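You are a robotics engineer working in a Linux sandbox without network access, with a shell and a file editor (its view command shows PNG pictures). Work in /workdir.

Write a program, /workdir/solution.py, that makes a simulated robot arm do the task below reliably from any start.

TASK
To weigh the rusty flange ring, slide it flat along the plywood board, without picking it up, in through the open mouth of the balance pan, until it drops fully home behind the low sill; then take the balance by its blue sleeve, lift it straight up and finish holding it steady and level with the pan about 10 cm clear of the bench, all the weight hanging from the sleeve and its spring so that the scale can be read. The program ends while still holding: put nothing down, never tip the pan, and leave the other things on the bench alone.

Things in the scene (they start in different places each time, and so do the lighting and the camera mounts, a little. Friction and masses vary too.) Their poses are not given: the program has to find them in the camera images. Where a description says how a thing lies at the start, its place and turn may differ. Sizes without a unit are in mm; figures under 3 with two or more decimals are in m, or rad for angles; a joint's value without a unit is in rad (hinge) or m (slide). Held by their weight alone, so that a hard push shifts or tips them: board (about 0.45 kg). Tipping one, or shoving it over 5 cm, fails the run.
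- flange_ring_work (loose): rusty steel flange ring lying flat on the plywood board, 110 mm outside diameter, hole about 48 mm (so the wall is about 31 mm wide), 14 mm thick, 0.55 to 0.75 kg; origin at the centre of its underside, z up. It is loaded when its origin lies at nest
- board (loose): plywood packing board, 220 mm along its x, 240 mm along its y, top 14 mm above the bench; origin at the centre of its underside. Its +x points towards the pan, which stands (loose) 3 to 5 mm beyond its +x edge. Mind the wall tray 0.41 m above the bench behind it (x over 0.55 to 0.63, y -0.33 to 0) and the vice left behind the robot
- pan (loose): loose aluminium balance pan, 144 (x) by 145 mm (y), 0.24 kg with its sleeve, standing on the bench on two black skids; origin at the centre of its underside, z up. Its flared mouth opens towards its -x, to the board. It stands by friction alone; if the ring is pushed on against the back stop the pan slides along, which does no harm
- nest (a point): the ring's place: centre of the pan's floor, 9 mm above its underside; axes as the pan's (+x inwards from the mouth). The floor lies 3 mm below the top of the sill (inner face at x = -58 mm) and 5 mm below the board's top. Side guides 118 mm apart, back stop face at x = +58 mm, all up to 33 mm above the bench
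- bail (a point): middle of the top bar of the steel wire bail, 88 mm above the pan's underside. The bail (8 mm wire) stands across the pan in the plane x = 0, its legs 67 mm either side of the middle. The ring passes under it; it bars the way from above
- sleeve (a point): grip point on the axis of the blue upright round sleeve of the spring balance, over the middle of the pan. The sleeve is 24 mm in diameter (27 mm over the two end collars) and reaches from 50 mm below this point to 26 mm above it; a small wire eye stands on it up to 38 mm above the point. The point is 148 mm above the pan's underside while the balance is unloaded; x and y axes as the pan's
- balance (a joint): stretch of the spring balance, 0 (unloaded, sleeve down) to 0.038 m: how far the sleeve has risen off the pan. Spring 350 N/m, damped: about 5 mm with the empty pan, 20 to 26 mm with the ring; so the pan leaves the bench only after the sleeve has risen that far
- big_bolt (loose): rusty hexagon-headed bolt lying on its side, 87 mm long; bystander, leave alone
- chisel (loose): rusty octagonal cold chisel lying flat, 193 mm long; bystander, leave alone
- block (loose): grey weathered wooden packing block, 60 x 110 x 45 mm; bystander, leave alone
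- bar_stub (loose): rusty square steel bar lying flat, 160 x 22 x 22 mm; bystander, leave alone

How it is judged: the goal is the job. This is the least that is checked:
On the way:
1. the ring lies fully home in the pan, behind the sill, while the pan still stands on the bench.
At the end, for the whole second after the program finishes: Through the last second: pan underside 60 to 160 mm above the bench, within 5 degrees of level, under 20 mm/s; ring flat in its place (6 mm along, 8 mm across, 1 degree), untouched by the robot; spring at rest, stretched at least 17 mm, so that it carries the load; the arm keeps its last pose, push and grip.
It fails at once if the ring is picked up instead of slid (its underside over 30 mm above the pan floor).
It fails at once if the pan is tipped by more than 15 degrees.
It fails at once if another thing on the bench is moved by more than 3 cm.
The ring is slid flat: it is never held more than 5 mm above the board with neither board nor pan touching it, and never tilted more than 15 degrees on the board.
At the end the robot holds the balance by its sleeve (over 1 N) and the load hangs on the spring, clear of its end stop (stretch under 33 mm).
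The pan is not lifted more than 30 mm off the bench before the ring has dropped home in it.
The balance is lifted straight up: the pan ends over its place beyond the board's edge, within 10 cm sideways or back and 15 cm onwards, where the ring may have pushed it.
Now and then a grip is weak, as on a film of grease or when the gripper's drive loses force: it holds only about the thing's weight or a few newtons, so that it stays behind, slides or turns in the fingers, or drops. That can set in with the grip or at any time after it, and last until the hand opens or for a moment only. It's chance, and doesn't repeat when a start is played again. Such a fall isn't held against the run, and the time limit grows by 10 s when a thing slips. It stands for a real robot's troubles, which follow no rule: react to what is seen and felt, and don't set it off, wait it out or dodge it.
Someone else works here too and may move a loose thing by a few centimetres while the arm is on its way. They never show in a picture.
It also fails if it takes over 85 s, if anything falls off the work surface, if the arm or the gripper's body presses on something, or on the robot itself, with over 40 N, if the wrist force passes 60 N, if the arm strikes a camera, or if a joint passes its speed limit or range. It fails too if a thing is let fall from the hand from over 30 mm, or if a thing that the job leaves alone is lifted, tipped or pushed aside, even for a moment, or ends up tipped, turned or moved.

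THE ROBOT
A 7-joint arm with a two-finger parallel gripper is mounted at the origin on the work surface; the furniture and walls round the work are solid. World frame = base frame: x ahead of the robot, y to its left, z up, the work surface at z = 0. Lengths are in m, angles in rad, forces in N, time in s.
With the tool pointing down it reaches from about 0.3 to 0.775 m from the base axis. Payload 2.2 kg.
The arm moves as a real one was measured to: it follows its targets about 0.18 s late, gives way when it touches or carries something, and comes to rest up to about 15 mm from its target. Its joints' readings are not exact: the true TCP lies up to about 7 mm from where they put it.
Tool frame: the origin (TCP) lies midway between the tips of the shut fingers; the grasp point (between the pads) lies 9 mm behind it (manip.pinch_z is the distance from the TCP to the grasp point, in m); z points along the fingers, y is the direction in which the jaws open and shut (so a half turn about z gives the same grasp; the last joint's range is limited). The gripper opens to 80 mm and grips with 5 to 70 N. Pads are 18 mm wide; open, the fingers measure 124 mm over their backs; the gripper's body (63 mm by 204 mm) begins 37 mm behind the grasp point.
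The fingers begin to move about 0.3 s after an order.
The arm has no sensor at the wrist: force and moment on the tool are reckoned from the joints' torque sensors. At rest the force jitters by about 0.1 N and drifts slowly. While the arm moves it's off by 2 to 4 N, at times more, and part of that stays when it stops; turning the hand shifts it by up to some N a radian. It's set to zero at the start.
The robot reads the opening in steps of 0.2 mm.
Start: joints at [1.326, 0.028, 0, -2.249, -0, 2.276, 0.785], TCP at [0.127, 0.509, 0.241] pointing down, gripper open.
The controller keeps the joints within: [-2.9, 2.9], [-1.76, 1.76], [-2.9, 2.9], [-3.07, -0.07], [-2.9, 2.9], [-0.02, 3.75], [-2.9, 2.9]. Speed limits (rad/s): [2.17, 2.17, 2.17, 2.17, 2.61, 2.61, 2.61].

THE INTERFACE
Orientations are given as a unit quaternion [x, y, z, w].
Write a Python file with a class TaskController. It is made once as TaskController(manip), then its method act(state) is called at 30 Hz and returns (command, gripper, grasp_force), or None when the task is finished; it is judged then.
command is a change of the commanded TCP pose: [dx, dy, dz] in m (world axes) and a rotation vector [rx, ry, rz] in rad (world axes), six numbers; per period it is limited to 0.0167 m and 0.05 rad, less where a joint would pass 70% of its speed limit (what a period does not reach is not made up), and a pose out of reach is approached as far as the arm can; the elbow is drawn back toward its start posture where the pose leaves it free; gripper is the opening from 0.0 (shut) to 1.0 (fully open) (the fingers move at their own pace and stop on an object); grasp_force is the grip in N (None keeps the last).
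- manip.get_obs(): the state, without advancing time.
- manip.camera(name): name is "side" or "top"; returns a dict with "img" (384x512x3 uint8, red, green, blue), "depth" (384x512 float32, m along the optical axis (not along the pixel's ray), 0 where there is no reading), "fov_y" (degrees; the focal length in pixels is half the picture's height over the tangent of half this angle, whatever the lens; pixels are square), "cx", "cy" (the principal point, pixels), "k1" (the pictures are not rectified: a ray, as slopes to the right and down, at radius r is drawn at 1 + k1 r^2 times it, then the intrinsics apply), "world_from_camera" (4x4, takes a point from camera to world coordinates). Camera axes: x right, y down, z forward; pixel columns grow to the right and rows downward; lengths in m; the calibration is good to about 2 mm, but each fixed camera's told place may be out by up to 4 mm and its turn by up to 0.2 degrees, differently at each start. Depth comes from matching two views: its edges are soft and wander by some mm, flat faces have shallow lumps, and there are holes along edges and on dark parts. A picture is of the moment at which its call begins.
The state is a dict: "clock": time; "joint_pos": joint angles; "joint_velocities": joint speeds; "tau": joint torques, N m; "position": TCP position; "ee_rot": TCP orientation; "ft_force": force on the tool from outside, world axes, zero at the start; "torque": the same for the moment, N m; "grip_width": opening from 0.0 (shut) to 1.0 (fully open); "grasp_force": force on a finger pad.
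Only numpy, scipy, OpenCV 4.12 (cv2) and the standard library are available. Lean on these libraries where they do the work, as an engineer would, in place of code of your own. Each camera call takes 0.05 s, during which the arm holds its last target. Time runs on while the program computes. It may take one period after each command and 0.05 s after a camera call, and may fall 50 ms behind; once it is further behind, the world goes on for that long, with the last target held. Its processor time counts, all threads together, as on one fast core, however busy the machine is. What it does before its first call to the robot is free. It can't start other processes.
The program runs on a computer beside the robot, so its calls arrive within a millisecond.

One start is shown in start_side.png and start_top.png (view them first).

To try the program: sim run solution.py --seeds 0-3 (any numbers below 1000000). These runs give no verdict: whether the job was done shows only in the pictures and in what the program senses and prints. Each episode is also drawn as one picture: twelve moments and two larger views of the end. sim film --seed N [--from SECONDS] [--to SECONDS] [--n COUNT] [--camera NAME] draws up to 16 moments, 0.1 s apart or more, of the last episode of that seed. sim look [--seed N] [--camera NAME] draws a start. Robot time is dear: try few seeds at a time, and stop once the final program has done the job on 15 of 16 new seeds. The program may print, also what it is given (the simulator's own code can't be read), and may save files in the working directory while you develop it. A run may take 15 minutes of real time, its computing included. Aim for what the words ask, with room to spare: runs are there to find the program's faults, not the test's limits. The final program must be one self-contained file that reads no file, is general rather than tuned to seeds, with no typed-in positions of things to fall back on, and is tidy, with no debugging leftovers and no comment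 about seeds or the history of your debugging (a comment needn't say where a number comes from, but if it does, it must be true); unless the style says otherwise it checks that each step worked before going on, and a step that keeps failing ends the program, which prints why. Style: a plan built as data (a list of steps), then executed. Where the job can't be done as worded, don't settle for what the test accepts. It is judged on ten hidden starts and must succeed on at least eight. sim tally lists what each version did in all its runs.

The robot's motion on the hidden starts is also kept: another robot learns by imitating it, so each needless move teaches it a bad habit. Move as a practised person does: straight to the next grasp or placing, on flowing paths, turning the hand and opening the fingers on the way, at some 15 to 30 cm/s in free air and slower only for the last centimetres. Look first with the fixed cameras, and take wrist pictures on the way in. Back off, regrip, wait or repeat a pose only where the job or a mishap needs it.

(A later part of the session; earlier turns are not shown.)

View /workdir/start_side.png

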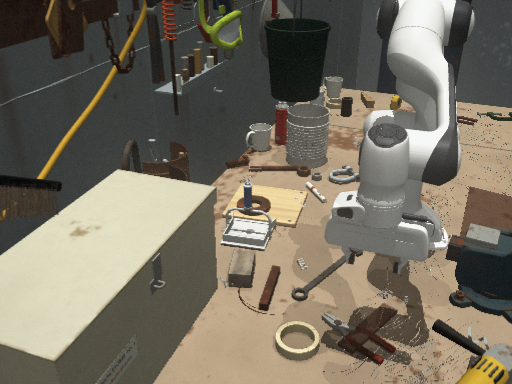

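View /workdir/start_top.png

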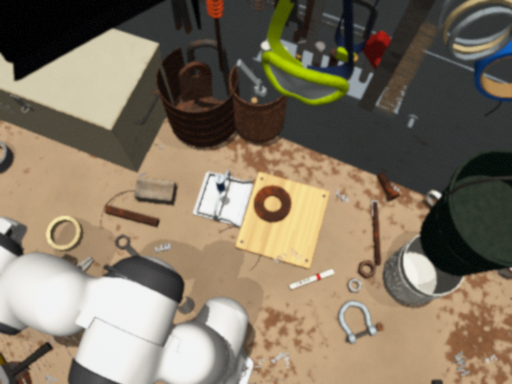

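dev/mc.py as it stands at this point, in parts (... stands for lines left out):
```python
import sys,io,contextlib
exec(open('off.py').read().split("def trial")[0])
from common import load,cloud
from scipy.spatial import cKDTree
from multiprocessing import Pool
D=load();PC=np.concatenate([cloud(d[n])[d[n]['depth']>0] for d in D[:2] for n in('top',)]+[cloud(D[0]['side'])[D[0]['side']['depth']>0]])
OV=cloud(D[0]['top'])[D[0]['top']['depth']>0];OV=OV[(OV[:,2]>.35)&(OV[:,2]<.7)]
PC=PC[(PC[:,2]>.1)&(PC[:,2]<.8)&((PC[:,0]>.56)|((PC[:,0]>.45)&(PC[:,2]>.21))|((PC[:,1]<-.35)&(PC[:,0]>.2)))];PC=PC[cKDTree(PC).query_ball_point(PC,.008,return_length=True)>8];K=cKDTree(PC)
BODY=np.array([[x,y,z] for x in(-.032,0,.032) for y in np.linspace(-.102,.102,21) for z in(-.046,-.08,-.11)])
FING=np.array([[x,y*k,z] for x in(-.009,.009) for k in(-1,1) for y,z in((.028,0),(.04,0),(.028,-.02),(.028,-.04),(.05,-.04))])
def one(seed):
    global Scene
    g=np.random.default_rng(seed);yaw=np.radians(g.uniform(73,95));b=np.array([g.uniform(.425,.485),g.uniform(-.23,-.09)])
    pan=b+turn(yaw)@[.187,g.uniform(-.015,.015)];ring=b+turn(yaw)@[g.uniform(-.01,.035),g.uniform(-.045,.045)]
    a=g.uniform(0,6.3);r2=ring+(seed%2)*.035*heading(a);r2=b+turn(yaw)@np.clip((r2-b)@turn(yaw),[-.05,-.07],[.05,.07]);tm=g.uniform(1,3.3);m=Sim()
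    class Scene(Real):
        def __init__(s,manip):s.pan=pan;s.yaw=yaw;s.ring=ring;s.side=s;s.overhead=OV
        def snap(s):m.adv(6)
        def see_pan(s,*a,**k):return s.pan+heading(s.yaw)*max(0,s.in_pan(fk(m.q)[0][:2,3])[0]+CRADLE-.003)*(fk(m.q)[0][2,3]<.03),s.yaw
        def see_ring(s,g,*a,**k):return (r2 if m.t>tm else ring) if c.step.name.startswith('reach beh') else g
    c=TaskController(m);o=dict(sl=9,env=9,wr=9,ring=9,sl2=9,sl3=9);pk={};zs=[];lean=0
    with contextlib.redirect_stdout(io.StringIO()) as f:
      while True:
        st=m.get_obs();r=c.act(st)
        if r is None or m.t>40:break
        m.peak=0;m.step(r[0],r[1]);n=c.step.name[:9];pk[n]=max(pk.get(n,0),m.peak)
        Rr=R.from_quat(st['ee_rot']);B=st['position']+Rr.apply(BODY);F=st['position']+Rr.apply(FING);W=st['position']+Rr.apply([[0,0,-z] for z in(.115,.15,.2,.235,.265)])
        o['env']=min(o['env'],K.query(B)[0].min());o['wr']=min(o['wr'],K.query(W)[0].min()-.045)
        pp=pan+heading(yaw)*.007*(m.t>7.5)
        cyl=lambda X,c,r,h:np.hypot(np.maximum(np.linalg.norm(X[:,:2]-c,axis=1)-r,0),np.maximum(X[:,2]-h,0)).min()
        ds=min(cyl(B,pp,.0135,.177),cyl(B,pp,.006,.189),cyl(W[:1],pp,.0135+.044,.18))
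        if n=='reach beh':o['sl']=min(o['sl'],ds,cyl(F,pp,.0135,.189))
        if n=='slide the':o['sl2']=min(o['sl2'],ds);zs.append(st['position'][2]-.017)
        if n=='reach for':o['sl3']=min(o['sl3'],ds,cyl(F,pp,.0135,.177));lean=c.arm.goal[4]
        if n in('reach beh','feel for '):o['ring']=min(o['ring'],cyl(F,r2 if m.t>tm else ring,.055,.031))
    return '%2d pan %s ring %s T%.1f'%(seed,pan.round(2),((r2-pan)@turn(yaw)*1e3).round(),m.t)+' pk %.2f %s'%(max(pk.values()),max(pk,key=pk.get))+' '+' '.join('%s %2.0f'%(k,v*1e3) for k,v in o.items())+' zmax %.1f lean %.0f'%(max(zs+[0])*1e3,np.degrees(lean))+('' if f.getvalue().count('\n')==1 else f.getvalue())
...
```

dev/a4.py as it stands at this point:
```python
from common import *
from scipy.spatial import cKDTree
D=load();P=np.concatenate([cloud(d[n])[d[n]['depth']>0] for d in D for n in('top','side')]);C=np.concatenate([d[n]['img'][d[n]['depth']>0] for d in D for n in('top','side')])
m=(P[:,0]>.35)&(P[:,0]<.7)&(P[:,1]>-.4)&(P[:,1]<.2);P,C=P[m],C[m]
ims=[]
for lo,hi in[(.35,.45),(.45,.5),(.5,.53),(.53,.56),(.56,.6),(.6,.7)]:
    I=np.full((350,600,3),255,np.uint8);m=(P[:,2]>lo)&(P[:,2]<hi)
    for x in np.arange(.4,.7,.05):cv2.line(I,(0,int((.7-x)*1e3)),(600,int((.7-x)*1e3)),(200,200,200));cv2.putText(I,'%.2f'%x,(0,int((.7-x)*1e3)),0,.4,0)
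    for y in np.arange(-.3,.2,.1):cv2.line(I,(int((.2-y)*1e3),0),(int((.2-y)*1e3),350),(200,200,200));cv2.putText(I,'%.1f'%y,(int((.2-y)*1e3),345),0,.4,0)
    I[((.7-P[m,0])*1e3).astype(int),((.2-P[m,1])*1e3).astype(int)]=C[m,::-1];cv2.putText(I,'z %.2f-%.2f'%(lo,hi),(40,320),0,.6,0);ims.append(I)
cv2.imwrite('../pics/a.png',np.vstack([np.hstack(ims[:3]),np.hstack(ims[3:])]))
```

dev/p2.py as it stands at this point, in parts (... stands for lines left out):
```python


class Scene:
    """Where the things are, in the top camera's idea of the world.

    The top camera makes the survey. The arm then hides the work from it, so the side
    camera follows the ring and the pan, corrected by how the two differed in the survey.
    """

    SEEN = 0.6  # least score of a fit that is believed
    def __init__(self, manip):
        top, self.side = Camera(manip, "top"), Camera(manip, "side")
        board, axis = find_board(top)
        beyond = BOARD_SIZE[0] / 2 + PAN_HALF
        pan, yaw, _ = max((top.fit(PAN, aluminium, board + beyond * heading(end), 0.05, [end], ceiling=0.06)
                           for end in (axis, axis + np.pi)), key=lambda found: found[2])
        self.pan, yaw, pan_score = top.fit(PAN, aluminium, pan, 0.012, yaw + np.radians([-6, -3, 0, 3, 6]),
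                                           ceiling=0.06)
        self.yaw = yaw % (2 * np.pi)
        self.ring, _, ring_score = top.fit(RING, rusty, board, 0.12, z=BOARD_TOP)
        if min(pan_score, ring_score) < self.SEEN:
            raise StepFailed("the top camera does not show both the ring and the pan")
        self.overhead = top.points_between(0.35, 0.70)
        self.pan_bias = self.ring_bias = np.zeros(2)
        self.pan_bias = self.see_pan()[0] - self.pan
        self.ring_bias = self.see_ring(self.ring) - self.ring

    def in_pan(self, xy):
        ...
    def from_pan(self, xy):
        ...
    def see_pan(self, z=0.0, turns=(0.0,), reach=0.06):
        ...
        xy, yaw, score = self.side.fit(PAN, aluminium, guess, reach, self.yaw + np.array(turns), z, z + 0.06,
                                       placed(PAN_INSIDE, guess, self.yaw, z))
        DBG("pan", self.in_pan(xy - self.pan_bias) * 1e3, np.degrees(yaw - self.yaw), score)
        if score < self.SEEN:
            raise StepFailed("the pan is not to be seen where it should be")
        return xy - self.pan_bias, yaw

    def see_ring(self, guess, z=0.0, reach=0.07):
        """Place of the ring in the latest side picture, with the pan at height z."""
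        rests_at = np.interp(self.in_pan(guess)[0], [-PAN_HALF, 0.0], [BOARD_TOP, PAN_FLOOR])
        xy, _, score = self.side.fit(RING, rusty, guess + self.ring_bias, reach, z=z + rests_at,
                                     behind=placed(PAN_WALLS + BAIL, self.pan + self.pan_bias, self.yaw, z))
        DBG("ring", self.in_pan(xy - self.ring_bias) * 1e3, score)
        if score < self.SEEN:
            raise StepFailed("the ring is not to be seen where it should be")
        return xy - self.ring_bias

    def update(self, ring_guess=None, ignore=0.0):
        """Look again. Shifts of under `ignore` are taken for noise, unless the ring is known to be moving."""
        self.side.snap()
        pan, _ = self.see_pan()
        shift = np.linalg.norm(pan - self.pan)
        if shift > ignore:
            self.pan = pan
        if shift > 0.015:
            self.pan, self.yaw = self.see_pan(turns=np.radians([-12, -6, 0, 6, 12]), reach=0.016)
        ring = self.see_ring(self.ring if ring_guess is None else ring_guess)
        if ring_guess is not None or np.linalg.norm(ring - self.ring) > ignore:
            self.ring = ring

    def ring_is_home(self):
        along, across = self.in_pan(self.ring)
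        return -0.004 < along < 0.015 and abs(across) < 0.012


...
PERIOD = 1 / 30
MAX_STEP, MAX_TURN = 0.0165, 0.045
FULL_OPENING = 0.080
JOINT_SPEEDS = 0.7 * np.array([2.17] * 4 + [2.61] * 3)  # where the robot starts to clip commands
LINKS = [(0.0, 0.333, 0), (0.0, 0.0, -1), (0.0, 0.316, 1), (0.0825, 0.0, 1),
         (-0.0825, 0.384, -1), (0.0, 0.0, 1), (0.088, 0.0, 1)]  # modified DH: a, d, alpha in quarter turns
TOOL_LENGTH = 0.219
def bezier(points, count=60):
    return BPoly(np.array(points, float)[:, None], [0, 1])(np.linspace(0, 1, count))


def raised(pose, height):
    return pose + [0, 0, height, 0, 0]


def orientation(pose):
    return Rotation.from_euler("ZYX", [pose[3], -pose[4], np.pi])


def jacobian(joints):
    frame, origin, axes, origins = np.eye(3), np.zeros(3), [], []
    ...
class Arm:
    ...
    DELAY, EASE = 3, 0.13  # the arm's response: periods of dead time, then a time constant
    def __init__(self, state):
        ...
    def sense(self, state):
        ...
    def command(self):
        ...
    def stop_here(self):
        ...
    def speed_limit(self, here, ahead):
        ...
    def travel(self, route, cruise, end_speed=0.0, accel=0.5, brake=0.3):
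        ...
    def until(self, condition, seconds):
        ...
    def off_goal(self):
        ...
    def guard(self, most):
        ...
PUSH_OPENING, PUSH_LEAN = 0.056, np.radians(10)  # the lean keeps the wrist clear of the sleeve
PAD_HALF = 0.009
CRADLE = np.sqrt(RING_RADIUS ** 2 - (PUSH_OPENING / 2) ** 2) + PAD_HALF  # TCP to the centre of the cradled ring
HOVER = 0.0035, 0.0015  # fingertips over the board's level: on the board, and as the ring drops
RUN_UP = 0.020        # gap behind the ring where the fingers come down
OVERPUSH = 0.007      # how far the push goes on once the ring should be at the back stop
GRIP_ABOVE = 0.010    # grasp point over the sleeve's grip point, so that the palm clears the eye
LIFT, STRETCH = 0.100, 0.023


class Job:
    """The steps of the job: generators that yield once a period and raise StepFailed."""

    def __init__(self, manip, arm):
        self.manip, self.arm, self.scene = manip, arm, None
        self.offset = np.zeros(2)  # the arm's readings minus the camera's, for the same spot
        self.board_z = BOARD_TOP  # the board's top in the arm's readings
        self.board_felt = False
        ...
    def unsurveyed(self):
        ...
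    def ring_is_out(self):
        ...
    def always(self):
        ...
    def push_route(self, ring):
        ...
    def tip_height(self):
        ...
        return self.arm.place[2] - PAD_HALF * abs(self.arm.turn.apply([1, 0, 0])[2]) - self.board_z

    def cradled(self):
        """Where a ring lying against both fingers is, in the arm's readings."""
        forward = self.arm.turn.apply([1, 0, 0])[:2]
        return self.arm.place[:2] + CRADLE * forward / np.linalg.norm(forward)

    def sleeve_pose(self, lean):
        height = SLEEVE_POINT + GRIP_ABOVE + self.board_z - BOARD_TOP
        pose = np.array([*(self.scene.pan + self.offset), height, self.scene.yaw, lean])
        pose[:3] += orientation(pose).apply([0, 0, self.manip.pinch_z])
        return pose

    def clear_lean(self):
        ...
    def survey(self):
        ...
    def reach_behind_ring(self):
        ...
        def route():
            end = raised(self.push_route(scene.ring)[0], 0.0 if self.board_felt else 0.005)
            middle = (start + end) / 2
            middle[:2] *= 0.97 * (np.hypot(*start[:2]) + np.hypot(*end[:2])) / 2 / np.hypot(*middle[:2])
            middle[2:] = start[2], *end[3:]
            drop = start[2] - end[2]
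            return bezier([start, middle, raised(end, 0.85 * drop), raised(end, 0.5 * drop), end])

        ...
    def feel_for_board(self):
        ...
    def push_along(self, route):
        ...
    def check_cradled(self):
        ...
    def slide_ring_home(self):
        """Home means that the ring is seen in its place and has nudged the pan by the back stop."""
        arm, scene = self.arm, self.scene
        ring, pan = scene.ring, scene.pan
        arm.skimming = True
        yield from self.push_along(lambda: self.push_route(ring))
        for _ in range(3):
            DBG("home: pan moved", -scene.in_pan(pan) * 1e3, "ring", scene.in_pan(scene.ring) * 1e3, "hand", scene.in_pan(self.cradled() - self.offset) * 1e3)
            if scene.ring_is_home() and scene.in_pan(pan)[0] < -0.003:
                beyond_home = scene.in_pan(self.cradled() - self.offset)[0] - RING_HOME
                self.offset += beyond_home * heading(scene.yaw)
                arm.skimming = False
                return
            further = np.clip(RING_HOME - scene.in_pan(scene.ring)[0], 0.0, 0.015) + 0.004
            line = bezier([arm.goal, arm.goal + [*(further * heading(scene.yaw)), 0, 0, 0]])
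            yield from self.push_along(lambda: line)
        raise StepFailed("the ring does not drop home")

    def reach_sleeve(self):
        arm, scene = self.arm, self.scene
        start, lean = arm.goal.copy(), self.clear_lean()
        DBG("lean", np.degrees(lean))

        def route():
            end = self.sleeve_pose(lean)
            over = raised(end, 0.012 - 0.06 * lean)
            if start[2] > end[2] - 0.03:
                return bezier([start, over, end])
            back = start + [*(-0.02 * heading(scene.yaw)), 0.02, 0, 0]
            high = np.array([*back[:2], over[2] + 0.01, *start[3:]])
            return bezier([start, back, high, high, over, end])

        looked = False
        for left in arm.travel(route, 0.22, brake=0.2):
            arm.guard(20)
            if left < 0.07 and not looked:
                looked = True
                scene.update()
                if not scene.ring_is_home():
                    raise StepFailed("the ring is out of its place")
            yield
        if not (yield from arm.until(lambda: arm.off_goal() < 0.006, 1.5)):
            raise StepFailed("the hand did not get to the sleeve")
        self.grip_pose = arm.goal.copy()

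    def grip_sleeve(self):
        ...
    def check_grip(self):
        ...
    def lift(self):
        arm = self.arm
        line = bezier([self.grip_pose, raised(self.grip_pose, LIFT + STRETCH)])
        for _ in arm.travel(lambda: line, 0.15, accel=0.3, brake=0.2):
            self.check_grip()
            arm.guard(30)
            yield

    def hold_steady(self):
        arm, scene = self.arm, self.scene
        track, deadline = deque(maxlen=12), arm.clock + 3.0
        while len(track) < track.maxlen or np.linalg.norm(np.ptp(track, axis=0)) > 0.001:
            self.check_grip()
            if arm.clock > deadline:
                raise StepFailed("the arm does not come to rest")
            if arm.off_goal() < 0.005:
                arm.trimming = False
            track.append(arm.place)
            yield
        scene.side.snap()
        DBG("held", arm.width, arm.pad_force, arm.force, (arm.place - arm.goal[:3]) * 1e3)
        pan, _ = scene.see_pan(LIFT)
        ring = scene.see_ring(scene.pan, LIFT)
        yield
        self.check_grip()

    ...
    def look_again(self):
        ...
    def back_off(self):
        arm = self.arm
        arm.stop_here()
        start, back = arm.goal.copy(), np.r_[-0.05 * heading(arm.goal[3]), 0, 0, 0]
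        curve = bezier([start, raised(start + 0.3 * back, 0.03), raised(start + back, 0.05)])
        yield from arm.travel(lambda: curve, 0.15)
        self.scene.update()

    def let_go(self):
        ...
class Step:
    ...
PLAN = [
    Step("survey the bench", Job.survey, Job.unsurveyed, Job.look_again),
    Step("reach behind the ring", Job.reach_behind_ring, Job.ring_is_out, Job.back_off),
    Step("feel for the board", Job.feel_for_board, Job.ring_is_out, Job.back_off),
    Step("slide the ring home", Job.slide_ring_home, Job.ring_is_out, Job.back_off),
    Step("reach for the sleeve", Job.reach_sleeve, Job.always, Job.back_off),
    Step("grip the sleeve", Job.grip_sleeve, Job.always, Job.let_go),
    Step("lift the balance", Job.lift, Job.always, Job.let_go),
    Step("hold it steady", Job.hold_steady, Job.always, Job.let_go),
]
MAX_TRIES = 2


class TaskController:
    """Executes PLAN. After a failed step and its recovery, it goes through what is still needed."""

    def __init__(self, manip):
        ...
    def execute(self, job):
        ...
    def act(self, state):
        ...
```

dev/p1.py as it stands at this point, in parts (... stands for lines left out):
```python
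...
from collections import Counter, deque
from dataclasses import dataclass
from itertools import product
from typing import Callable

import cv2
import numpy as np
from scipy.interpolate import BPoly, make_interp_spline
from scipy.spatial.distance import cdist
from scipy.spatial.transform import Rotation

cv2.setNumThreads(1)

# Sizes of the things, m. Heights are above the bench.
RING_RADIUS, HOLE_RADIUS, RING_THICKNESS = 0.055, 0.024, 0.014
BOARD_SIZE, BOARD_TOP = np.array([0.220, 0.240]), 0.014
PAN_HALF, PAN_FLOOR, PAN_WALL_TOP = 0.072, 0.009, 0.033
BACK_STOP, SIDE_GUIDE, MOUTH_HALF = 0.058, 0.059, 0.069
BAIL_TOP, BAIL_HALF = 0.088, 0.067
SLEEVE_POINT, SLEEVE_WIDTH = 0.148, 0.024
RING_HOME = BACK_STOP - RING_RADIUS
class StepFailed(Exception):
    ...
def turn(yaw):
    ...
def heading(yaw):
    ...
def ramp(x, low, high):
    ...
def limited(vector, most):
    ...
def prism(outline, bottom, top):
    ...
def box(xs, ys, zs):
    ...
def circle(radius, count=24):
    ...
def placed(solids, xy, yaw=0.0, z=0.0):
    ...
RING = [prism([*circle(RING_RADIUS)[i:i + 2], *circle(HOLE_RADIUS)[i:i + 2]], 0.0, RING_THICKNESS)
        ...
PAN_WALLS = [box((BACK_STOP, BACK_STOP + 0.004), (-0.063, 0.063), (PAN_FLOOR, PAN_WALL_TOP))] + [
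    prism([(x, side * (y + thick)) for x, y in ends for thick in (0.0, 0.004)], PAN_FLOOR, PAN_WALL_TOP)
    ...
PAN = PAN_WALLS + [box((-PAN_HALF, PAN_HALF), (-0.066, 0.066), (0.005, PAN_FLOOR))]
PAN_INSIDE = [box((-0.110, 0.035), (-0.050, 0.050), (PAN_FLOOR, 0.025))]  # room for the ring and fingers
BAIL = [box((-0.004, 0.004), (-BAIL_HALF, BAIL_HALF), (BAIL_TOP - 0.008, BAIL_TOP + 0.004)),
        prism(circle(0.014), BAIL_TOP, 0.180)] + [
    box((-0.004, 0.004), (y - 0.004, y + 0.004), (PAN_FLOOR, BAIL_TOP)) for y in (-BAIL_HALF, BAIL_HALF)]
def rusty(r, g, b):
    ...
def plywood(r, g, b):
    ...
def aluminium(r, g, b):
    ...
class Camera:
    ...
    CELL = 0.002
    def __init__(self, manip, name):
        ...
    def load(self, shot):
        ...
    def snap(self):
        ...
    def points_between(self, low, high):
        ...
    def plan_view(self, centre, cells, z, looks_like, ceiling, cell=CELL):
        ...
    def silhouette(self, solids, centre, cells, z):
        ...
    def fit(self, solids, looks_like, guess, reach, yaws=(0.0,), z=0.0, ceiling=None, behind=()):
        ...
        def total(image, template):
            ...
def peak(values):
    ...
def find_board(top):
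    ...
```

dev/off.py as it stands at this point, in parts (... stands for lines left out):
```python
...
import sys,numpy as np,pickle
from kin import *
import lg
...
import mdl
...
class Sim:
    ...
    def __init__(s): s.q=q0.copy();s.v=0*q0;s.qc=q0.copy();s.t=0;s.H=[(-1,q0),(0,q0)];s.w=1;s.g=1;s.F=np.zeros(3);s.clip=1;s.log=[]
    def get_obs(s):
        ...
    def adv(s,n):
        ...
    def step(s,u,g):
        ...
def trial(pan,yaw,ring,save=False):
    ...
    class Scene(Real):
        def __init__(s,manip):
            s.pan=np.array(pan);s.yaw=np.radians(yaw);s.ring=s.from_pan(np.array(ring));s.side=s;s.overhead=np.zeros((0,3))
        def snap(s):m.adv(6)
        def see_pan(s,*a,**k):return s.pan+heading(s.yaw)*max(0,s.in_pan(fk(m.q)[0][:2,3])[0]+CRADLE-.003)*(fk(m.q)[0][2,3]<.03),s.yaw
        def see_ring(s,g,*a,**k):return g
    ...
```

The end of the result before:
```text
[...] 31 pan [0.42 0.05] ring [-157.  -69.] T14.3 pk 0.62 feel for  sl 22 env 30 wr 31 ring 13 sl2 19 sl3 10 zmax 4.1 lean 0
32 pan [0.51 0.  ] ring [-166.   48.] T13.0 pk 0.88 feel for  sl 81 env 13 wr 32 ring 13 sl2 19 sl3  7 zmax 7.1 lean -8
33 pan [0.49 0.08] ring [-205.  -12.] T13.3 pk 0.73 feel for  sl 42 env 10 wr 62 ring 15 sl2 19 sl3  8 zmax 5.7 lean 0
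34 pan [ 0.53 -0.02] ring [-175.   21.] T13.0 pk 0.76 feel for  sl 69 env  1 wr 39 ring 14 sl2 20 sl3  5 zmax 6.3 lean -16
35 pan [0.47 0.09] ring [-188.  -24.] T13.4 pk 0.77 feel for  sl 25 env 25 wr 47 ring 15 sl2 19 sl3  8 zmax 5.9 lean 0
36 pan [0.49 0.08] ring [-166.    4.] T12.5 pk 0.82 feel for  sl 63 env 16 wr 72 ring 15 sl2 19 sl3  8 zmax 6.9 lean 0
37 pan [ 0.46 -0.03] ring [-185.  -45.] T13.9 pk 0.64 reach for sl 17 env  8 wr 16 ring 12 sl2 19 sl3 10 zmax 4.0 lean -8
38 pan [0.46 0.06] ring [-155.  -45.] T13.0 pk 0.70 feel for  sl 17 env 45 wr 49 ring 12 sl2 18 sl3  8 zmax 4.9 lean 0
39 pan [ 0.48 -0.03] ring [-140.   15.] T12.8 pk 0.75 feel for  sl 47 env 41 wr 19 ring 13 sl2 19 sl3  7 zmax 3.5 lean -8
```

```bash
cd /workdir/dev; python3 - <<'E'
s=open('mc.py').read()
s=s.replace("o['env']=min(o['env'],K.query(B)[0].min());","dd,ii=K.query(B);where=(n,PC[ii[dd.argmin()]].round(2)) if dd.min()<o['env'] else where;o['env']=min(o['env'],dd.min());")
s=s.replace("+' zmax","+' %s %s'%where+' zmax").replace("range(40)","eval(sys.argv[1])")
open('mc.py','w').write(s)
E
OMP_NUM_THREADS=1 python3 mc.py "[1,7,8,11,12,19,29,33,34,36,37,18]"; sed -i 's/(.35,.45),(.45,.5),(.5,.53),(.53,.56),(.56,.6),(.6,.7)/(.04,.08),(.08,.13),(.13,.18),(.18,.21),(.21,.24),(.24,.35)/' a4.py; python3 a4.py
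```

View /workdir/pics/a.png

```text
 1 pan [ 0.49 -0.02] ring [-212.  -40.] T14.1 pk 0.63 reach for sl 20 env 10 wr 16 ring 13 sl2 19 sl3  7 slide the [ 0.63 -0.35  0.13] zmax 4.0 lean -8
 7 pan [0.5  0.06] ring [-180.    7.] T13.4 pk 0.71 feel for  sl 70 env 12 wr 61 ring 16 sl2 18 sl3  9 lift the  [0.61 0.11 0.21] zmax 4.5 lean 0
 8 pan [0.51 0.  ] ring [-158.  -18.] T12.8 pk 0.68 feel for  sl 20 env 15 wr 30 ring 14 sl2 19 sl3  5 lift the  [0.64 0.02 0.21] zmax 4.0 lean -8
11 pan [0.51 0.03] ring [-168.   26.] T12.9 pk 0.82 feel for  sl 86 env 10 wr 26 ring 14 sl2 19 sl3  8 lift the  [0.64 0.04 0.22] zmax 6.7 lean 0
12 pan [ 0.53 -0.02] ring [-181.  -15.] T13.3 pk 0.69 reach for sl 36 env  1 wr 34 ring 15 sl2 19 sl3  4 lift the  [0.64 0.01 0.22] zmax 3.8 lean -16
19 pan [ 0.52 -0.01] ring [-216.   21.] T13.9 pk 0.68 feel for  sl 66 env  4 wr 21 ring 14 sl2 19 sl3  7 lift the  [0.64 0.02 0.21] zmax 4.7 lean -8
29 pan [0.51 0.02] ring [-178.   -4.] T13.3 pk 0.73 feel for  sl 39 env 10 wr 16 ring 15 sl2 19 sl3  8 lift the  [0.64 0.03 0.22] zmax 5.9 lean 0
33 pan [0.49 0.08] ring [-205.  -12.] T13.3 pk 0.73 feel for  sl 42 env 10 wr 62 ring 15 sl2 19 sl3  8 lift the  [0.61 0.11 0.21] zmax 5.7 lean 0
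34 pan [ 0.53 -0.02] ring [-175.   21.] T13.0 pk 0.76 feel for  sl 69 env  1 wr 39 ring 14 sl2 20 sl3  5 lift the  [ 0.64 -0.    0.21] zmax 6.3 lean -16
36 pan [0.49 0.08] ring [-166.    4.] T12.5 pk 0.82 feel for  sl 63 env 16 wr 72 ring 15 sl2 19 sl3  8 lift the  [0.62 0.09 0.2 ] zmax 6.9 lean 0
37 pan [ 0.46 -0.03] ring [-185.  -45.] T13.9 pk 0.64 reach for sl 17 env  8 wr 16 ring 12 sl2 19 sl3 10 slide the [ 0.64 -0.31  0.12] zmax 4.0 lean -8
18 pan [ 0.51 -0.01] ring [-153.   18.] T12.8 pk 0.75 feel for  sl 53 env 16 wr 23 ring 13 sl2 19 sl3  7 lift the  [0.64 0.02 0.21] zmax 5.4 lean -8
```

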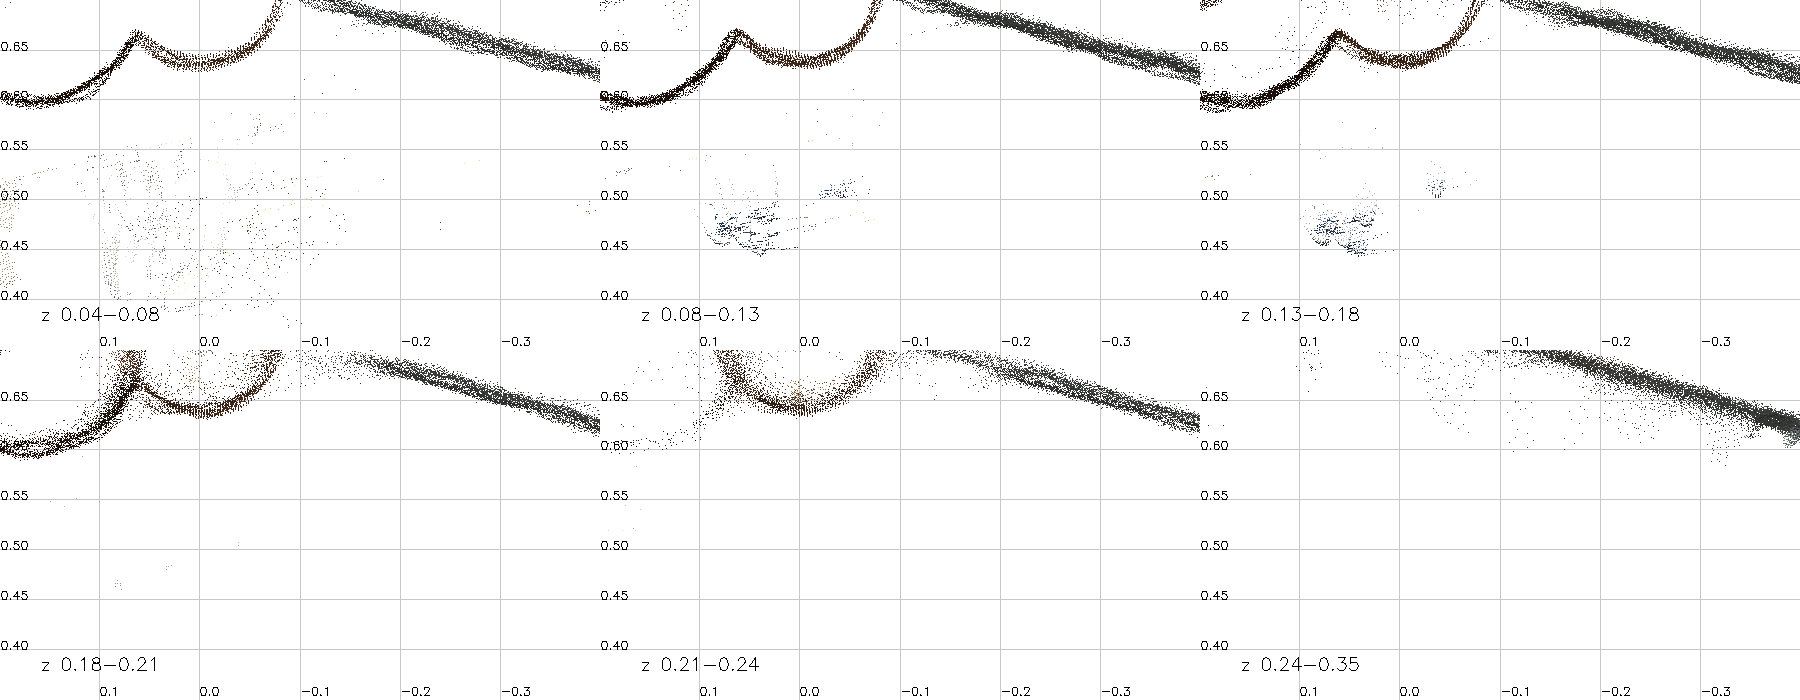

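```bash
cd /workdir/dev; python3 - <<'E'
s=open('p2.py').read()
def rep(a,b):
    global s
    assert a in s,a
    s=s.replace(a,b)
rep("self.overhead = top.points_between(0.35, 0.70)","""tall = top.points_between(0.15, 0.70)
        away = np.linalg.norm(tall[:, :2] - self.pan, axis=1)
        self.clutter = KDTree(tall[(away < 0.25) & ((away > 0.08) | (tall[:, 2] > 0.25))])""")
i=s.index("    def sleeve_pose");j=s.index("    # Steps.")
s=s[:i]+'''    def sleeve_pose(self, swivel, lean):
        height = SLEEVE_POINT + GRIP_ABOVE + self.board_z - BOARD_TOP
        pose = np.array([*(self.scene.pan + self.offset), height, self.scene.yaw + swivel, lean])
        pose[:3] += orientation(pose).apply([0, 0, self.manip.pinch_z])
        return pose

    def choose_grasp(self):
        """The plainest grasp that keeps hand and wrist clear of the clutter all through the lift."""
        def room(grasp):
            pose = self.sleeve_pose(*grasp)
            rises = np.linspace(0, LIFT + STRETCH, 3)[:, None, None] * [0, 0, 1]
            gaps = [self.scene.clutter.query(pose[:3] + orientation(pose).apply(spots) + rises, k=[6])[0].min() - radius
                    for spots, radius in HAND_SHAPE]
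            return min(*gaps, 0.025)

        return max(GRASPS, key=room)

'''+s[j:]
rep("LIFT, STRETCH = 0.100, 0.023\n",'''LIFT, STRETCH = 0.100, 0.023
GRASPS = np.radians([(0, 0), (0, -10), (-25, 0), (-25, 10), (-45, 0), (-45, 10), (-45, 20), (-60, 20)])  # swivel, lean
HAND_SHAPE = [(list(product((-0.032, 0.0, 0.032), (-0.102, 0.102), (-0.046, -0.08, -0.11))), 0.0),
              ([(0, 0, -z) for z in (0.15, 0.19, 0.23, 0.27)], 0.045)]  # tool-frame points and their radius
''')
rep('''start, lean = arm.goal.copy(), self.clear_lean()
        DBG("lean", np.degrees(lean))''','''start, grasp = arm.goal.copy(), self.choose_grasp()
        DBG("grasp", np.degrees(grasp))''')
i=s.index("            end = self.sleeve_pose(lean)");j=s.index("        looked = False")
s=s[:i]+'''            end = self.sleeve_pose(*grasp)
            over = raised(end, 0.014 - 0.06 * min(end[4], 0.0))
            if start[2] > end[2] - 0.03:
                return bezier([start, over, end])
            back = moved(raised(start, 0.02), -0.02)
            return bezier([start, back, raised(back, over[2] - back[2]), moved(raised(over, 0.01), -0.075), over, end])

'''+s[j:]
rep('''def orientation(pose)''','''def moved(pose, forward):
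    return pose + [*(forward * heading(pose[3])), 0, 0, 0]


def orientation(pose)''')
rep("arm.goal + [*(further * heading(scene.yaw)), 0, 0, 0]","moved(arm.goal, further)")
rep('''        start, back = arm.goal.copy(), np.r_[-0.05 * heading(arm.goal[3]), 0, 0, 0]
        curve = bezier([start, raised(start + 0.3 * back, 0.03), raised(start + back, 0.05)])
''','''        curve = bezier([arm.goal, raised(moved(arm.goal, -0.015), 0.03), raised(moved(arm.goal, -0.05), 0.05)])
''')
rep('''            return bezier([start, middle, raised(end, 0.85 * drop), raised(end, 0.5 * drop), end])''','''            above = raised(end, 0.9 * drop)
            above[:2] *= 1 - 0.4 * drop
            return bezier([start, middle, above, raised(end, 0.55 * drop), end])''')
open('p2.py','w').write(s)
s=open('p1.py').read()
rep("from scipy.spatial.distance import cdist","from scipy.spatial import KDTree");open('p1.py','w').write(s)
s=open('mc.py').read()
rep("(OV[:,2]>.35)","(OV[:,2]>.19)");rep("s.overhead=OV","s.clutter=KDTree(OV)");rep("lean=c.arm.goal[4]","lean=c.arm.goal[3:]-[yaw,0]");rep("lean %.0f'%(max(zs+[0])*1e3,np.degrees(lean))","lean %s'%(max(zs+[0])*1e3,np.degrees(lean).round())")
rep("cyl(F,pp,.0135,.177));","cyl(F,pp,.0135,.177),*[cyl(np.vstack([F,B]),pp+turn(yaw)@[0,y],.004,.095) for y in np.linspace(-.067,.067,15)]);")
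rep("OV=OV[(OV[:,2]>.19)","OV=OV[((OV[:,0]>.57)|(OV[:,2]>.3))&(OV[:,2]>.15)")
open('mc.py','w').write(s)
s=open('off.py').read();rep("s.overhead=np.zeros((0,3))","s.clutter=KDTree(np.zeros((0,3)))");open('off.py','w').write(s)
E
OMP_NUM_THREADS=1 python3 mc.py "range(40)"
```

```text
 0 pan [ 0.47 -0.04] ring [-160.   52.] T13.3 pk 0.84 feel for  sl 71 env 59 wr 27 ring 13 sl2 19 sl3  9 lift the  [ 0.63 -0.01  0.22] zmax 7.0 lean [  0. -10.]
 1 pan [ 0.49 -0.02] ring [-212.  -40.] T13.9 pk 0.69 reach for sl 25 env 10 wr 23 ring 13 sl2 19 sl3  6 slide the [ 0.63 -0.35  0.13] zmax 4.0 lean [  0. -10.]
 2 pan [0.49 0.07] ring [-170.   33.] T12.7 pk 0.89 feel for  sl 77 env 23 wr 62 ring 14 sl2 20 sl3  8 lift the  [0.62 0.09 0.2 ] zmax 6.4 lean [0. 0.]
 3 pan [0.49 0.06] ring [-198.   26.] T13.5 pk 0.89 feel for  sl 67 env 33 wr 62 ring 15 sl2 20 sl3  8 lift the  [0.62 0.09 0.2 ] zmax 6.8 lean [0. 0.]
 4 pan [0.46 0.09] ring [-170.    1.] T12.7 pk 0.76 feel for  sl 30 env 38 wr 76 ring 15 sl2 19 sl3  8 lift the  [0.59 0.15 0.21] zmax 3.9 lean [0. 0.]
 5 pan [0.48 0.03] ring [-175.   25.] T13.3 pk 0.75 feel for  sl 30 env 45 wr 38 ring 13 sl2 19 sl3 11 reach for [ 0.63 -0.02  0.12] zmax 4.5 lean [0. 0.]
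 6 pan [0.47 0.01] ring [-153.   16.] T12.6 pk 0.80 feel for  sl 46 env 59 wr 28 ring 14 sl2 19 sl3 11 reach for [ 0.63 -0.02  0.12] zmax 4.4 lean [0. 0.]
 7 pan [0.5  0.06] ring [-180.    7.] T13.4 pk 0.72 feel for  sl 75 env 27 wr 61 ring 16 sl2 18 sl3  9 reach for [ 0.63 -0.01  0.12] zmax 4.5 lean [-25.   0.]
 8 pan [0.51 0.  ] ring [-158.  -18.] T12.8 pk 0.68 feel for  sl 32 env 15 wr 38 ring 14 sl2 19 sl3  6 lift the  [0.64 0.02 0.21] zmax 3.9 lean [  0. -10.]
 9 pan [0.43 0.04] ring [-192.    7.] T13.4 pk 0.72 feel for  sl 34 env 82 wr 78 ring  8 sl2 19 sl3 10 lift the  [0.6  0.12 0.21] zmax 3.4 lean [0. 0.]
10 pan [0.43 0.07] ring [-174.  -22.] T12.8 pk 0.73 feel for  sl 25 env 60 wr 63 ring 15 sl2 19 sl3 10 reach beh [0.48 0.33 0.28] zmax 3.9 lean [0. 0.]
11 pan [0.51 0.03] ring [-168.   26.] T13.1 pk 0.82 feel for  sl 95 env 18 wr 25 ring 14 sl2 19 sl3 10 reach for [ 0.63 -0.02  0.1 ] zmax 6.6 lean [-45.   0.]
12 pan [ 0.53 -0.02] ring [-181.  -15.] T13.5 pk 0.66 reach for sl 48 env 32 wr 19 ring 15 sl2 19 sl3 12 reach for [ 0.65 -0.05  0.1 ] zmax 3.7 lean [-60.  20.]
13 pan [0.48 0.07] ring [-216.   74.] T14.1 pk 0.85 feel for  sl 65 env 24 wr 72 ring 13 sl2 19 sl3 10 lift the  [0.6  0.12 0.21] zmax 6.7 lean [0. 0.]
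14 pan [0.43 0.06] ring [-168.   -6.] T12.7 pk 0.77 feel for  sl 25 env 71 wr 80 ring 15 sl2 19 sl3 10 lift the  [0.6  0.12 0.21] zmax 4.0 lean [0. 0.]
15 pan [0.49 0.  ] ring [-206.  -13.] T13.7 pk 0.67 reach for sl 22 env 29 wr 34 ring 15 sl2 19 sl3  7 slide the [ 0.64 -0.31  0.12] zmax 3.8 lean [  0. -10.]
16 pan [ 0.47 -0.03] ring [-169.  -38.] T13.2 pk 0.69 reach for sl 19 env 24 wr 29 ring 12 sl2 19 sl3  7 slide the [ 0.64 -0.31  0.12] zmax 3.8 lean [  0. -10.]
17 pan [0.43 0.04] ring [-171.   25.] T13.2 pk 0.82 feel for  sl 27 env 74 wr 69 ring 14 sl2 19 sl3 11 reach beh [0.48 0.33 0.28] zmax 4.3 lean [0. 0.]
18 pan [ 0.51 -0.01] ring [-153.   18.] T12.8 pk 0.75 feel for  sl 65 env 16 wr 31 ring 13 sl2 19 sl3  7 lift the  [0.64 0.02 0.21] zmax 5.4 lean [  0. -10.]
19 pan [ 0.52 -0.01] ring [-216.   21.] T14.1 pk 0.69 feel for  sl 73 env 26 wr 29 ring 14 sl2 19 sl3 12 reach for [ 0.65 -0.04  0.11] zmax 4.7 lean [-60.  20.]
20 pan [ 0.49 -0.03] ring [-179.  -39.] T13.4 pk 0.66 feel for  sl 23 env 32 wr 35 ring 13 sl2 19 sl3 11 slide the [ 0.63 -0.32  0.11] zmax 4.0 lean [-45.  20.]
21 pan [0.47 0.06] ring [-153.   82.] T14.9 pk 1.08 feel for  sl 74 env 34 wr 62 ring 14 sl2 19 sl3 10 lift the  [0.61 0.11 0.21] zmax 8.5 lean [0. 0.]
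22 pan [ 0.46 -0.03] ring [-176.   39.] T13.3 pk 0.82 feel for  sl 68 env 59 wr 31 ring 13 sl2 19 sl3  7 lift the  [ 0.63 -0.01  0.22] zmax 6.2 lean [  0. -10.]
23 pan [ 0.48 -0.03] ring [-137.   34.] T13.1 pk 0.80 feel for  sl 63 env 46 wr 29 ring 13 sl2 19 sl3  8 lift the  [0.63 0.01 0.2 ] zmax 7.9 lean [  0. -10.]
24 pan [0.48 0.03] ring [-172.    6.] T12.9 pk 0.79 feel for  sl 57 env 44 wr 40 ring 15 sl2 19 sl3  8 reach for [ 0.63 -0.01  0.12] zmax 5.3 lean [0. 0.]
25 pan [ 0.47 -0.02] ring [-190.  -58.] T14.1 pk 0.67 reach for sl 36 env 33 wr 32 ring 14 sl2 18 sl3  7 slide the [ 0.63 -0.32  0.11] zmax 4.2 lean [  0. -10.]
26 pan [ 0.45 -0.03] ring [-160.   -2.] T12.9 pk 0.73 feel for  sl 23 env 69 wr 36 ring 15 sl2 19 sl3  7 lift the  [ 0.63 -0.01  0.22] zmax 3.8 lean [  0. -10.]
27 pan [ 0.45 -0.03] ring [-152.   -3.] T13.1 pk 0.69 feel for  sl 41 env 74 wr 17 ring 17 sl2 19 sl3 11 lift the  [0.63 0.   0.22] zmax 3.7 lean [0. 0.]
28 pan [0.49 0.06] ring [-195.   -1.] T13.3 pk 0.70 feel for  sl 36 env 19 wr 52 ring 15 sl2 19 sl3  9 lift the  [0.61 0.11 0.21] zmax 3.8 lean [0. 0.]
29 pan [0.51 0.02] ring [-178.   -4.] T13.4 pk 0.74 feel for  sl 51 env 27 wr 36 ring 15 sl2 19 sl3 12 reach for [ 0.63 -0.03  0.11] zmax 5.9 lean [-45.  20.]
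30 pan [ 0.49 -0.03] ring [-162.   30.] T13.2 pk 0.80 feel for  sl 68 env 71 wr 40 ring 13 sl2 19 sl3 10 reach for [ 0.65 -0.05  0.1 ] zmax 5.9 lean [-45.  20.]
31 pan [0.42 0.05] ring [-157.  -69.] T14.3 pk 0.62 feel for  sl 26 env 37 wr 38 ring 13 sl2 19 sl3 10 slide the [ 0.66 -0.06  0.1 ] zmax 4.0 lean [0. 0.]
32 pan [0.51 0.  ] ring [-166.   48.] T13.1 pk 0.88 feel for  sl 90 env 37 wr 32 ring 14 sl2 19 sl3 11 reach for [ 0.64 -0.04  0.12] zmax 7.6 lean [-45.  20.]
33 pan [0.49 0.08] ring [-205.  -12.] T13.3 pk 0.73 feel for  sl 53 env 39 wr 66 ring 15 sl2 19 sl3 10 reach for [0.64 0.03 0.12] zmax 5.7 lean [-25.   0.]
34 pan [ 0.53 -0.02] ring [-175.   21.] T13.3 pk 0.76 feel for  sl 79 env 37 wr 26 ring 14 sl2 20 sl3 14 reach for [ 0.65 -0.05  0.1 ] zmax 6.3 lean [-60.  20.]
35 pan [0.47 0.09] ring [-188.  -24.] T13.4 pk 0.74 feel for  sl 31 env 25 wr 49 ring 15 sl2 19 sl3  8 lift the  [0.6  0.12 0.21] zmax 6.1 lean [0. 0.]
36 pan [0.49 0.08] ring [-166.    4.] T12.5 pk 0.82 feel for  sl 72 env 17 wr 72 ring 15 sl2 19 sl3  8 lift the  [0.62 0.09 0.2 ] zmax 6.9 lean [0. 0.]
37 pan [ 0.46 -0.03] ring [-185.  -45.] T13.9 pk 0.69 reach for sl 22 env  8 wr 22 ring 12 sl2 19 sl3  9 slide the [ 0.64 -0.31  0.12] zmax 4.0 lean [  0. -10.]
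38 pan [0.46 0.06] ring [-155.  -45.] T13.0 pk 0.70 feel for  sl 21 env 49 wr 50 ring 13 sl2 18 sl3  8 reach beh [0.48 0.33 0.28] zmax 4.8 lean [0. 0.]
39 pan [ 0.48 -0.03] ring [-140.   15.] T12.7 pk 0.76 feel for  sl 60 env 41 wr 25 ring 14 sl2 19 sl3  6 lift the  [0.63 0.   0.22] zmax 3.6 lean [  0. -10.]
```

```bash
cd /workdir/dev; python3 - <<'E'
s=open('p2.py').read()
def rep(a,b):
    global s
    assert a in s,a
    s=s.replace(a,b)
rep('''    def see_ring(self, guess, z=0.0, reach=0.07):
        """Place of the ring in the latest side picture, with the pan at height z."""
        rests_at = np.interp(self.in_pan(guess)[0], [-PAN_HALF, 0.0], [BOARD_TOP, PAN_FLOOR])
        xy, _, score = self.side.fit(RING, rusty, guess + self.ring_bias, reach, z=z + rests_at,
                                     behind=placed(PAN_WALLS + BAIL, self.pan + self.pan_bias, self.yaw, z))''','''    def see_ring(self, guess, pan, z=0.0):
        """Place of the ring in the latest side picture, given the pan's place and height."""
        rests_at = np.interp((guess - pan) @ heading(self.yaw), [-PAN_HALF, 0.0], [BOARD_TOP, PAN_FLOOR])
        xy, _, score = self.side.fit(RING, rusty, guess + self.ring_bias, 0.07, z=z + rests_at,
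                                     behind=placed(PAN_WALLS + BAIL, pan + self.pan_bias, self.yaw, z))''')
rep("self.see_ring(self.ring) - self.ring","self.see_ring(self.ring, self.pan) - self.ring")
rep("self.see_ring(self.ring if ring_guess is None else ring_guess)","self.see_ring(self.ring if ring_guess is None else ring_guess, self.pan)")
rep('''        along, across = self.in_pan(self.ring)
        return -0.004 < along < 0.015 and abs(across) < 0.012
''','''        return seated(*self.in_pan(self.ring))

    def check_hanging(self, z):
        """The pan must show at height z, plumb over its place, with the ring in it."""
        self.side.snap()
        pan, _ = self.see_pan(z)
        along, across = self.in_pan(pan)
        if abs(along) > 0.022 or abs(across) > 0.013:
            raise StepFailed("the pan hangs low or askew")
        if not seated(*(self.see_ring(pan, pan, z) - pan) @ turn(self.yaw)):
            raise StepFailed("the ring is out of its place")
''')
rep('''class Scene:''','''def seated(along, across):
    """Whether a ring seen here, in the pan's frame, is home. One left on the sill shows further back."""
    return -0.004 < along < 0.015 and abs(across) < 0.012


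class Scene:''')
i=s.index("        scene.side.snap()\n        DBG(\"held\"");j=s.index("        yield\n        self.check_grip()\n\n    # Ways")
s=s[:i]+'''        DBG("held", arm.width, arm.pad_force, arm.force, (arm.place - arm.goal[:3]) * 1e3)
        scene.check_hanging(LIFT)
'''+s[j:]
rep("MAX_TRIES = 2","MAX_TRIES = 4")
open('p2.py','w').write(s)
E
cat p1.py p2.py wrap.py > try.py && cd .. && sim run dev/try.py --seeds 1-4
```

```text
seed 1: ran (15.35 s, 0.05 s of it while the program computed)
  peaks (forces smoothed over 0.04 s; joint_speed as a share of its limit): {'wrist_N': 10.85, 'joint_speed': 0.4}
  printed:
    LOG /workdir/data/log_223117_1771.pkl
      0.00 pan [-7.753 -2.042] 0.0 0.8903
      0.00 ring [-188.849  -16.219] 0.9468
      0.00 survey [0.468 0.084] 89.205 [-181.373  -14.118]
      2.52 pan [-0.141 -0.071] 0.0 0.901
      2.52 ring [-181.39   -14.105] 0.944
      3.17 pan [0.086 0.028] 0.0 0.9257
      3.17 ring [-181.682  -14.051] 0.9417
      3.58 pan [ 0.124 -0.049] 0.0 0.8987
      3.58 ring [-181.152  -13.886] 0.9482
      3.93 pan [-0.093 -0.08 ] 0.0 0.9024
      3.93 ring [-181.464  -13.75 ] 0.9504
      4.88 touch [ 0.486 -0.173  0.017] [ 0.486 -0.174  0.012  1.625  0.   ] [1.332 2.187 5.556] 2.2432
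      5.88 pan [0.004 0.105] 0.0 0.8868
      5.88 ring [-155.274   -4.561] 0.945
      5.88 offset [-8.004 -7.198]
      6.37 pan [-0.056  0.077] 0.0 0.9132
      6.37 ring [-127.379   -2.084] 0.9504
      6.37 offset [-5.326 -6.847]
      6.85 pan [-0.253  0.173] 0.0 0.8849
      6.85 ring [-92.392  -0.845] 0.9318
      6.85 offset [-5.403 -6.864]
      7.33 pan [ 0.163 -0.009] 0.0 0.8879
      7.33 ring [-55.597   0.952] 0.8723
      7.33 offset [-8.198 -6.887]
      8.72 pan [1.975 0.339] 0.0 0.864
      8.72 ring [3.86  1.056] 0.9102
      8.72 home: pan moved [1.975 0.339] ring [3.86  1.056] hand [ 5.367 -0.709]
      9.10 pan [ 3.978 -0.442] 0.0 0.8503
      9.10 ring [3.911 0.255] 0.9107
      9.10 home: pan moved [ 5.953 -0.103] ring [3.911 0.255] hand [ 5.577 -0.147]
      9.10 grasp [0. 0.]
      9.95 pan [2.821 0.478] 0.0 0.8993
      9.95 ring [4.369 0.07 ] 0.92
      11.70 closing [-1.112 -0.255  0.255]
      11.83 grip 0.023 39.942 [-1.261 -0.955 -0.657]
      13.97 held 0.023 39.9268 [  2.185   3.269 -11.042] [ 0.511 -0.035 -3.823]
      13.97 pan [9.797 1.705] 0.0 0.8924
      13.97 ring [17.58   4.763] 0.9051
    14.1 s: the loaded balance hangs steady from its sleeve.
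seed 2: ran (15.18 s, 0.05 s of it while the program computed)
  peaks (forces smoothed over 0.04 s; joint_speed as a share of its limit): {'wrist_N': 11.05, 'joint_speed': 0.42}
  printed:
    LOG /workdir/data/log_223116_1772.pkl
      0.00 pan [14.21   3.055] 0.0 0.9462
      0.00 ring [-148.096  -16.633] 0.9257
      0.00 survey [ 0.511 -0.04 ] 75.3463 [-168.979  -18.106]
      2.88 pan [ 0.243 -0.04 ] 0.0 0.9514
      2.88 ring [-170.076  -17.201] 0.9448
      3.50 pan [ 0.28  -0.089] 0.0 0.9465
      3.50 ring [-170.773  -17.75 ] 0.9226
      3.95 pan [0.151 0.036] 0.0 0.9449
      3.95 ring [-170.988  -17.84 ] 0.9259
      4.30 pan [0.282 0.006] 0.0 0.9384
      4.30 ring [-170.574  -17.881] 0.9243
      5.22 touch [ 0.479 -0.283  0.017] [ 0.478 -0.284  0.012  1.417  0.   ] [-6.525  1.844 12.392] 5.9852
      6.18 pan [ 0.147 -0.118] 0.0 0.9543
      6.18 ring [-152.547  -14.02 ] 0.9225
      6.18 offset [ 1.162 -0.314]
      6.67 pan [0.277 0.007] 0.0 0.9387
      6.67 ring [-119.347   -6.07 ] 0.9474
      6.67 offset [ 3.888 -0.257]
      7.15 pan [-0.019  0.986] 0.0 0.9546
      7.15 ring [-82.927   0.099] 0.9117
      7.15 offset [ 3.008 -2.184]
      8.67 pan [11.079 -0.478] 0.0 0.9161
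      8.67 ring [-3.366  2.082] 0.863
      8.67 home: pan moved [11.079 -0.478] ring [-3.366  2.082] hand [-3.377  0.481]
      8.67 grasp [-60.  20.]
      9.55 pan [0.294 0.302] 0.0 0.9367
      9.55 ring [-1.723  1.888] 0.8709
      11.43 closing [-1.2    0.526  0.185]
      11.57 grip 0.023 39.9556 [-4.341 -2.455  1.405]
      13.80 held 0.023 39.9471 [ -2.265  -2.561 -11.026] [ 0.31  -0.074 -3.305]
      13.80 pan [11.503  3.535] 0.0 0.7068
      13.80 ring [11.858  9.057] 0.8917
    13.9 s: the loaded balance hangs steady from its sleeve.
seed 3: ran (14.98 s, 0.05 s of it while the program computed)
  peaks (forces smoothed over 0.04 s; joint_speed as a share of its limit): {'wrist_N': 10.32, 'joint_speed': 0.39}
  printed:
    LOG /workdir/data/log_223117_1773.pkl
      0.00 pan [-5.576 -1.03 ] 0.0 0.8981
      0.00 ring [-164.728   45.562] 0.9571
      0.00 survey [0.454 0.04 ] 93.0001 [-158.382   45.936]
      2.45 pan [-0.035  0.222] 0.0 0.9026
      2.45 ring [-158.049   46.086] 0.9615
      3.07 pan [-0.259  0.025] 0.0 0.9076
      3.07 ring [-158.023   47.514] 0.9677
      3.65 pan [-0.193  0.244] 0.0 0.9031
      3.65 ring [-160.548   47.781] 0.9554
      4.00 pan [0.039 0.113] 0.0 0.9033
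      4.00 ring [-160.152   48.017] 0.9471
      4.98 touch [ 0.385 -0.189  0.017] [ 0.385 -0.189  0.011  1.219  0.   ] [-9.437  2.299  9.758] 6.7982
      5.98 pan [-0.224  0.436] 0.0 0.8978
      5.98 ring [-146.063   41.544] 0.9412
      5.98 offset [ 2.403 -4.719]
      6.47 pan [-0.134  0.288] 0.0 0.9049
      6.47 ring [-121.971   20.315] 0.9486
      6.47 offset [ 3.175 -4.207]
      6.95 pan [0.032 0.315] 0.0 0.9055
      6.95 ring [-89.419   4.477] 0.9712
      6.95 offset [ 2.077 -3.397]
      7.43 pan [0.078 0.385] 0.0 0.8932
      7.43 ring [-52.247   0.261] 0.9068
      7.43 offset [-2.795 -3.926]
      8.55 pan [1.46  0.737] 0.0 0.8603
      8.55 ring [ 3.215 -1.303] 0.9243
      8.55 home: pan moved [1.46  0.737] ring [ 3.215 -1.303] hand [ 6.086 -1.238]
      9.00 pan [3.831 0.53 ] 0.0 0.8631
      9.00 ring [ 3.36  -1.401] 0.9263
      9.00 home: pan moved [5.291 1.267] ring [ 3.36  -1.401] hand [ 6.479 -1.224]
      9.00 grasp [0. 0.]
      9.85 pan [ 2.731 -0.179] 0.0 0.8563
      9.85 ring [ 3.66  -0.949] 0.9258
      11.47 closing [-3.016 -0.346  0.149]
      11.60 grip 0.023 39.9721 [-1.617 -1.048 -2.737]
      13.60 held 0.023 39.964 [ -0.529  -0.086 -13.349] [-0.049 -0.231 -4.041]
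      13.60 pan [8.687 2.704] 0.0 0.8655
      13.60 ring [15.443  3.187] 0.9209
    13.7 s: the loaded balance hangs steady from its sleeve.
seed 4: ran (14.94 s, 0.06 s of it while the program computed)
  peaks (forces smoothed over 0.04 s; joint_speed as a share of its limit): {'wrist_N': 9.88, 'joint_speed': 0.4}
  printed:
    LOG /workdir/data/log_223116_1775.pkl
      0.00 pan [ 6.711 -4.893] 0.0 0.9208
      0.00 ring [-181.237  -40.682] 0.8265
      0.00 survey [0.462 0.06 ] 82.0734 [-191.015  -34.645]
      2.62 pan [0.172 0.21 ] 0.0 0.9125
      2.62 ring [-191.067  -34.259] 0.8647
      3.27 pan [0.302 0.225] 0.0 0.9249
      3.27 ring [-191.109  -34.156] 0.8486
      3.69 pan [0.338 0.186] 0.0 0.9195
      3.69 ring [-192.168  -34.34 ] 0.8947
      4.04 pan [0.284 0.104] 0.0 0.9197
      4.04 ring [-192.251  -34.226] 0.879
      4.99 touch [ 0.476 -0.209  0.017] [ 0.475 -0.21   0.012  1.577  0.   ] [1.551 1.781 4.579] 3.0751
      5.99 pan [0.266 0.297] 0.0 0.9158
      5.99 ring [-173.345  -21.557] 0.84
      5.99 offset [-1.052 -7.17 ]
      6.47 pan [0.311 0.165] 0.0 0.9186
      6.47 ring [-141.777  -11.299] 0.8503
      6.47 offset [ 0.927 -8.756]
      6.96 pan [0.439 0.347] 0.0 0.9221
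      6.96 ring [-110.407   -5.322] 0.874
      6.96 offset [ 3.159 -8.249]
      7.44 pan [0.228 0.162] 0.0 0.923
      7.44 ring [-73.549   0.056] 0.8847
      7.44 offset [  2.355 -10.071]
      9.06 pan [ 4.047 -1.366] 0.0 0.8892
      9.06 ring [2.464 4.111] 0.8848
      9.06 home: pan moved [ 4.047 -1.366] ring [2.464 4.111] hand [3.515 2.426]
      9.06 grasp [0. 0.]
      9.91 pan [ 1.654 -0.399] 0.0 0.8732
      9.91 ring [2.392 3.019] 0.8919
      11.46 closing [-0.683 -0.056  0.144]
      11.59 grip 0.023 39.9139 [-0.533  1.988  0.617]
      13.56 held 0.023 39.8999 [ 2.407  2.257 -7.655] [ 0.348 -0.206 -4.127]
      13.56 pan [6.89  2.003] 0.0 0.9006
      13.56 ring [12.291  7.38 ] 0.8284
    13.6 s: the loaded balance hangs steady from its sleeve.
seed 1 drawn, picture: /workdir/pics/film_13_1.png
seed 2 drawn, picture: /workdir/pics/film_13_2.png
seed 3 drawn, picture: /workdir/pics/film_13_3.png
seed 4 drawn, picture: /workdir/pics/film_13_4.png
4 run
```

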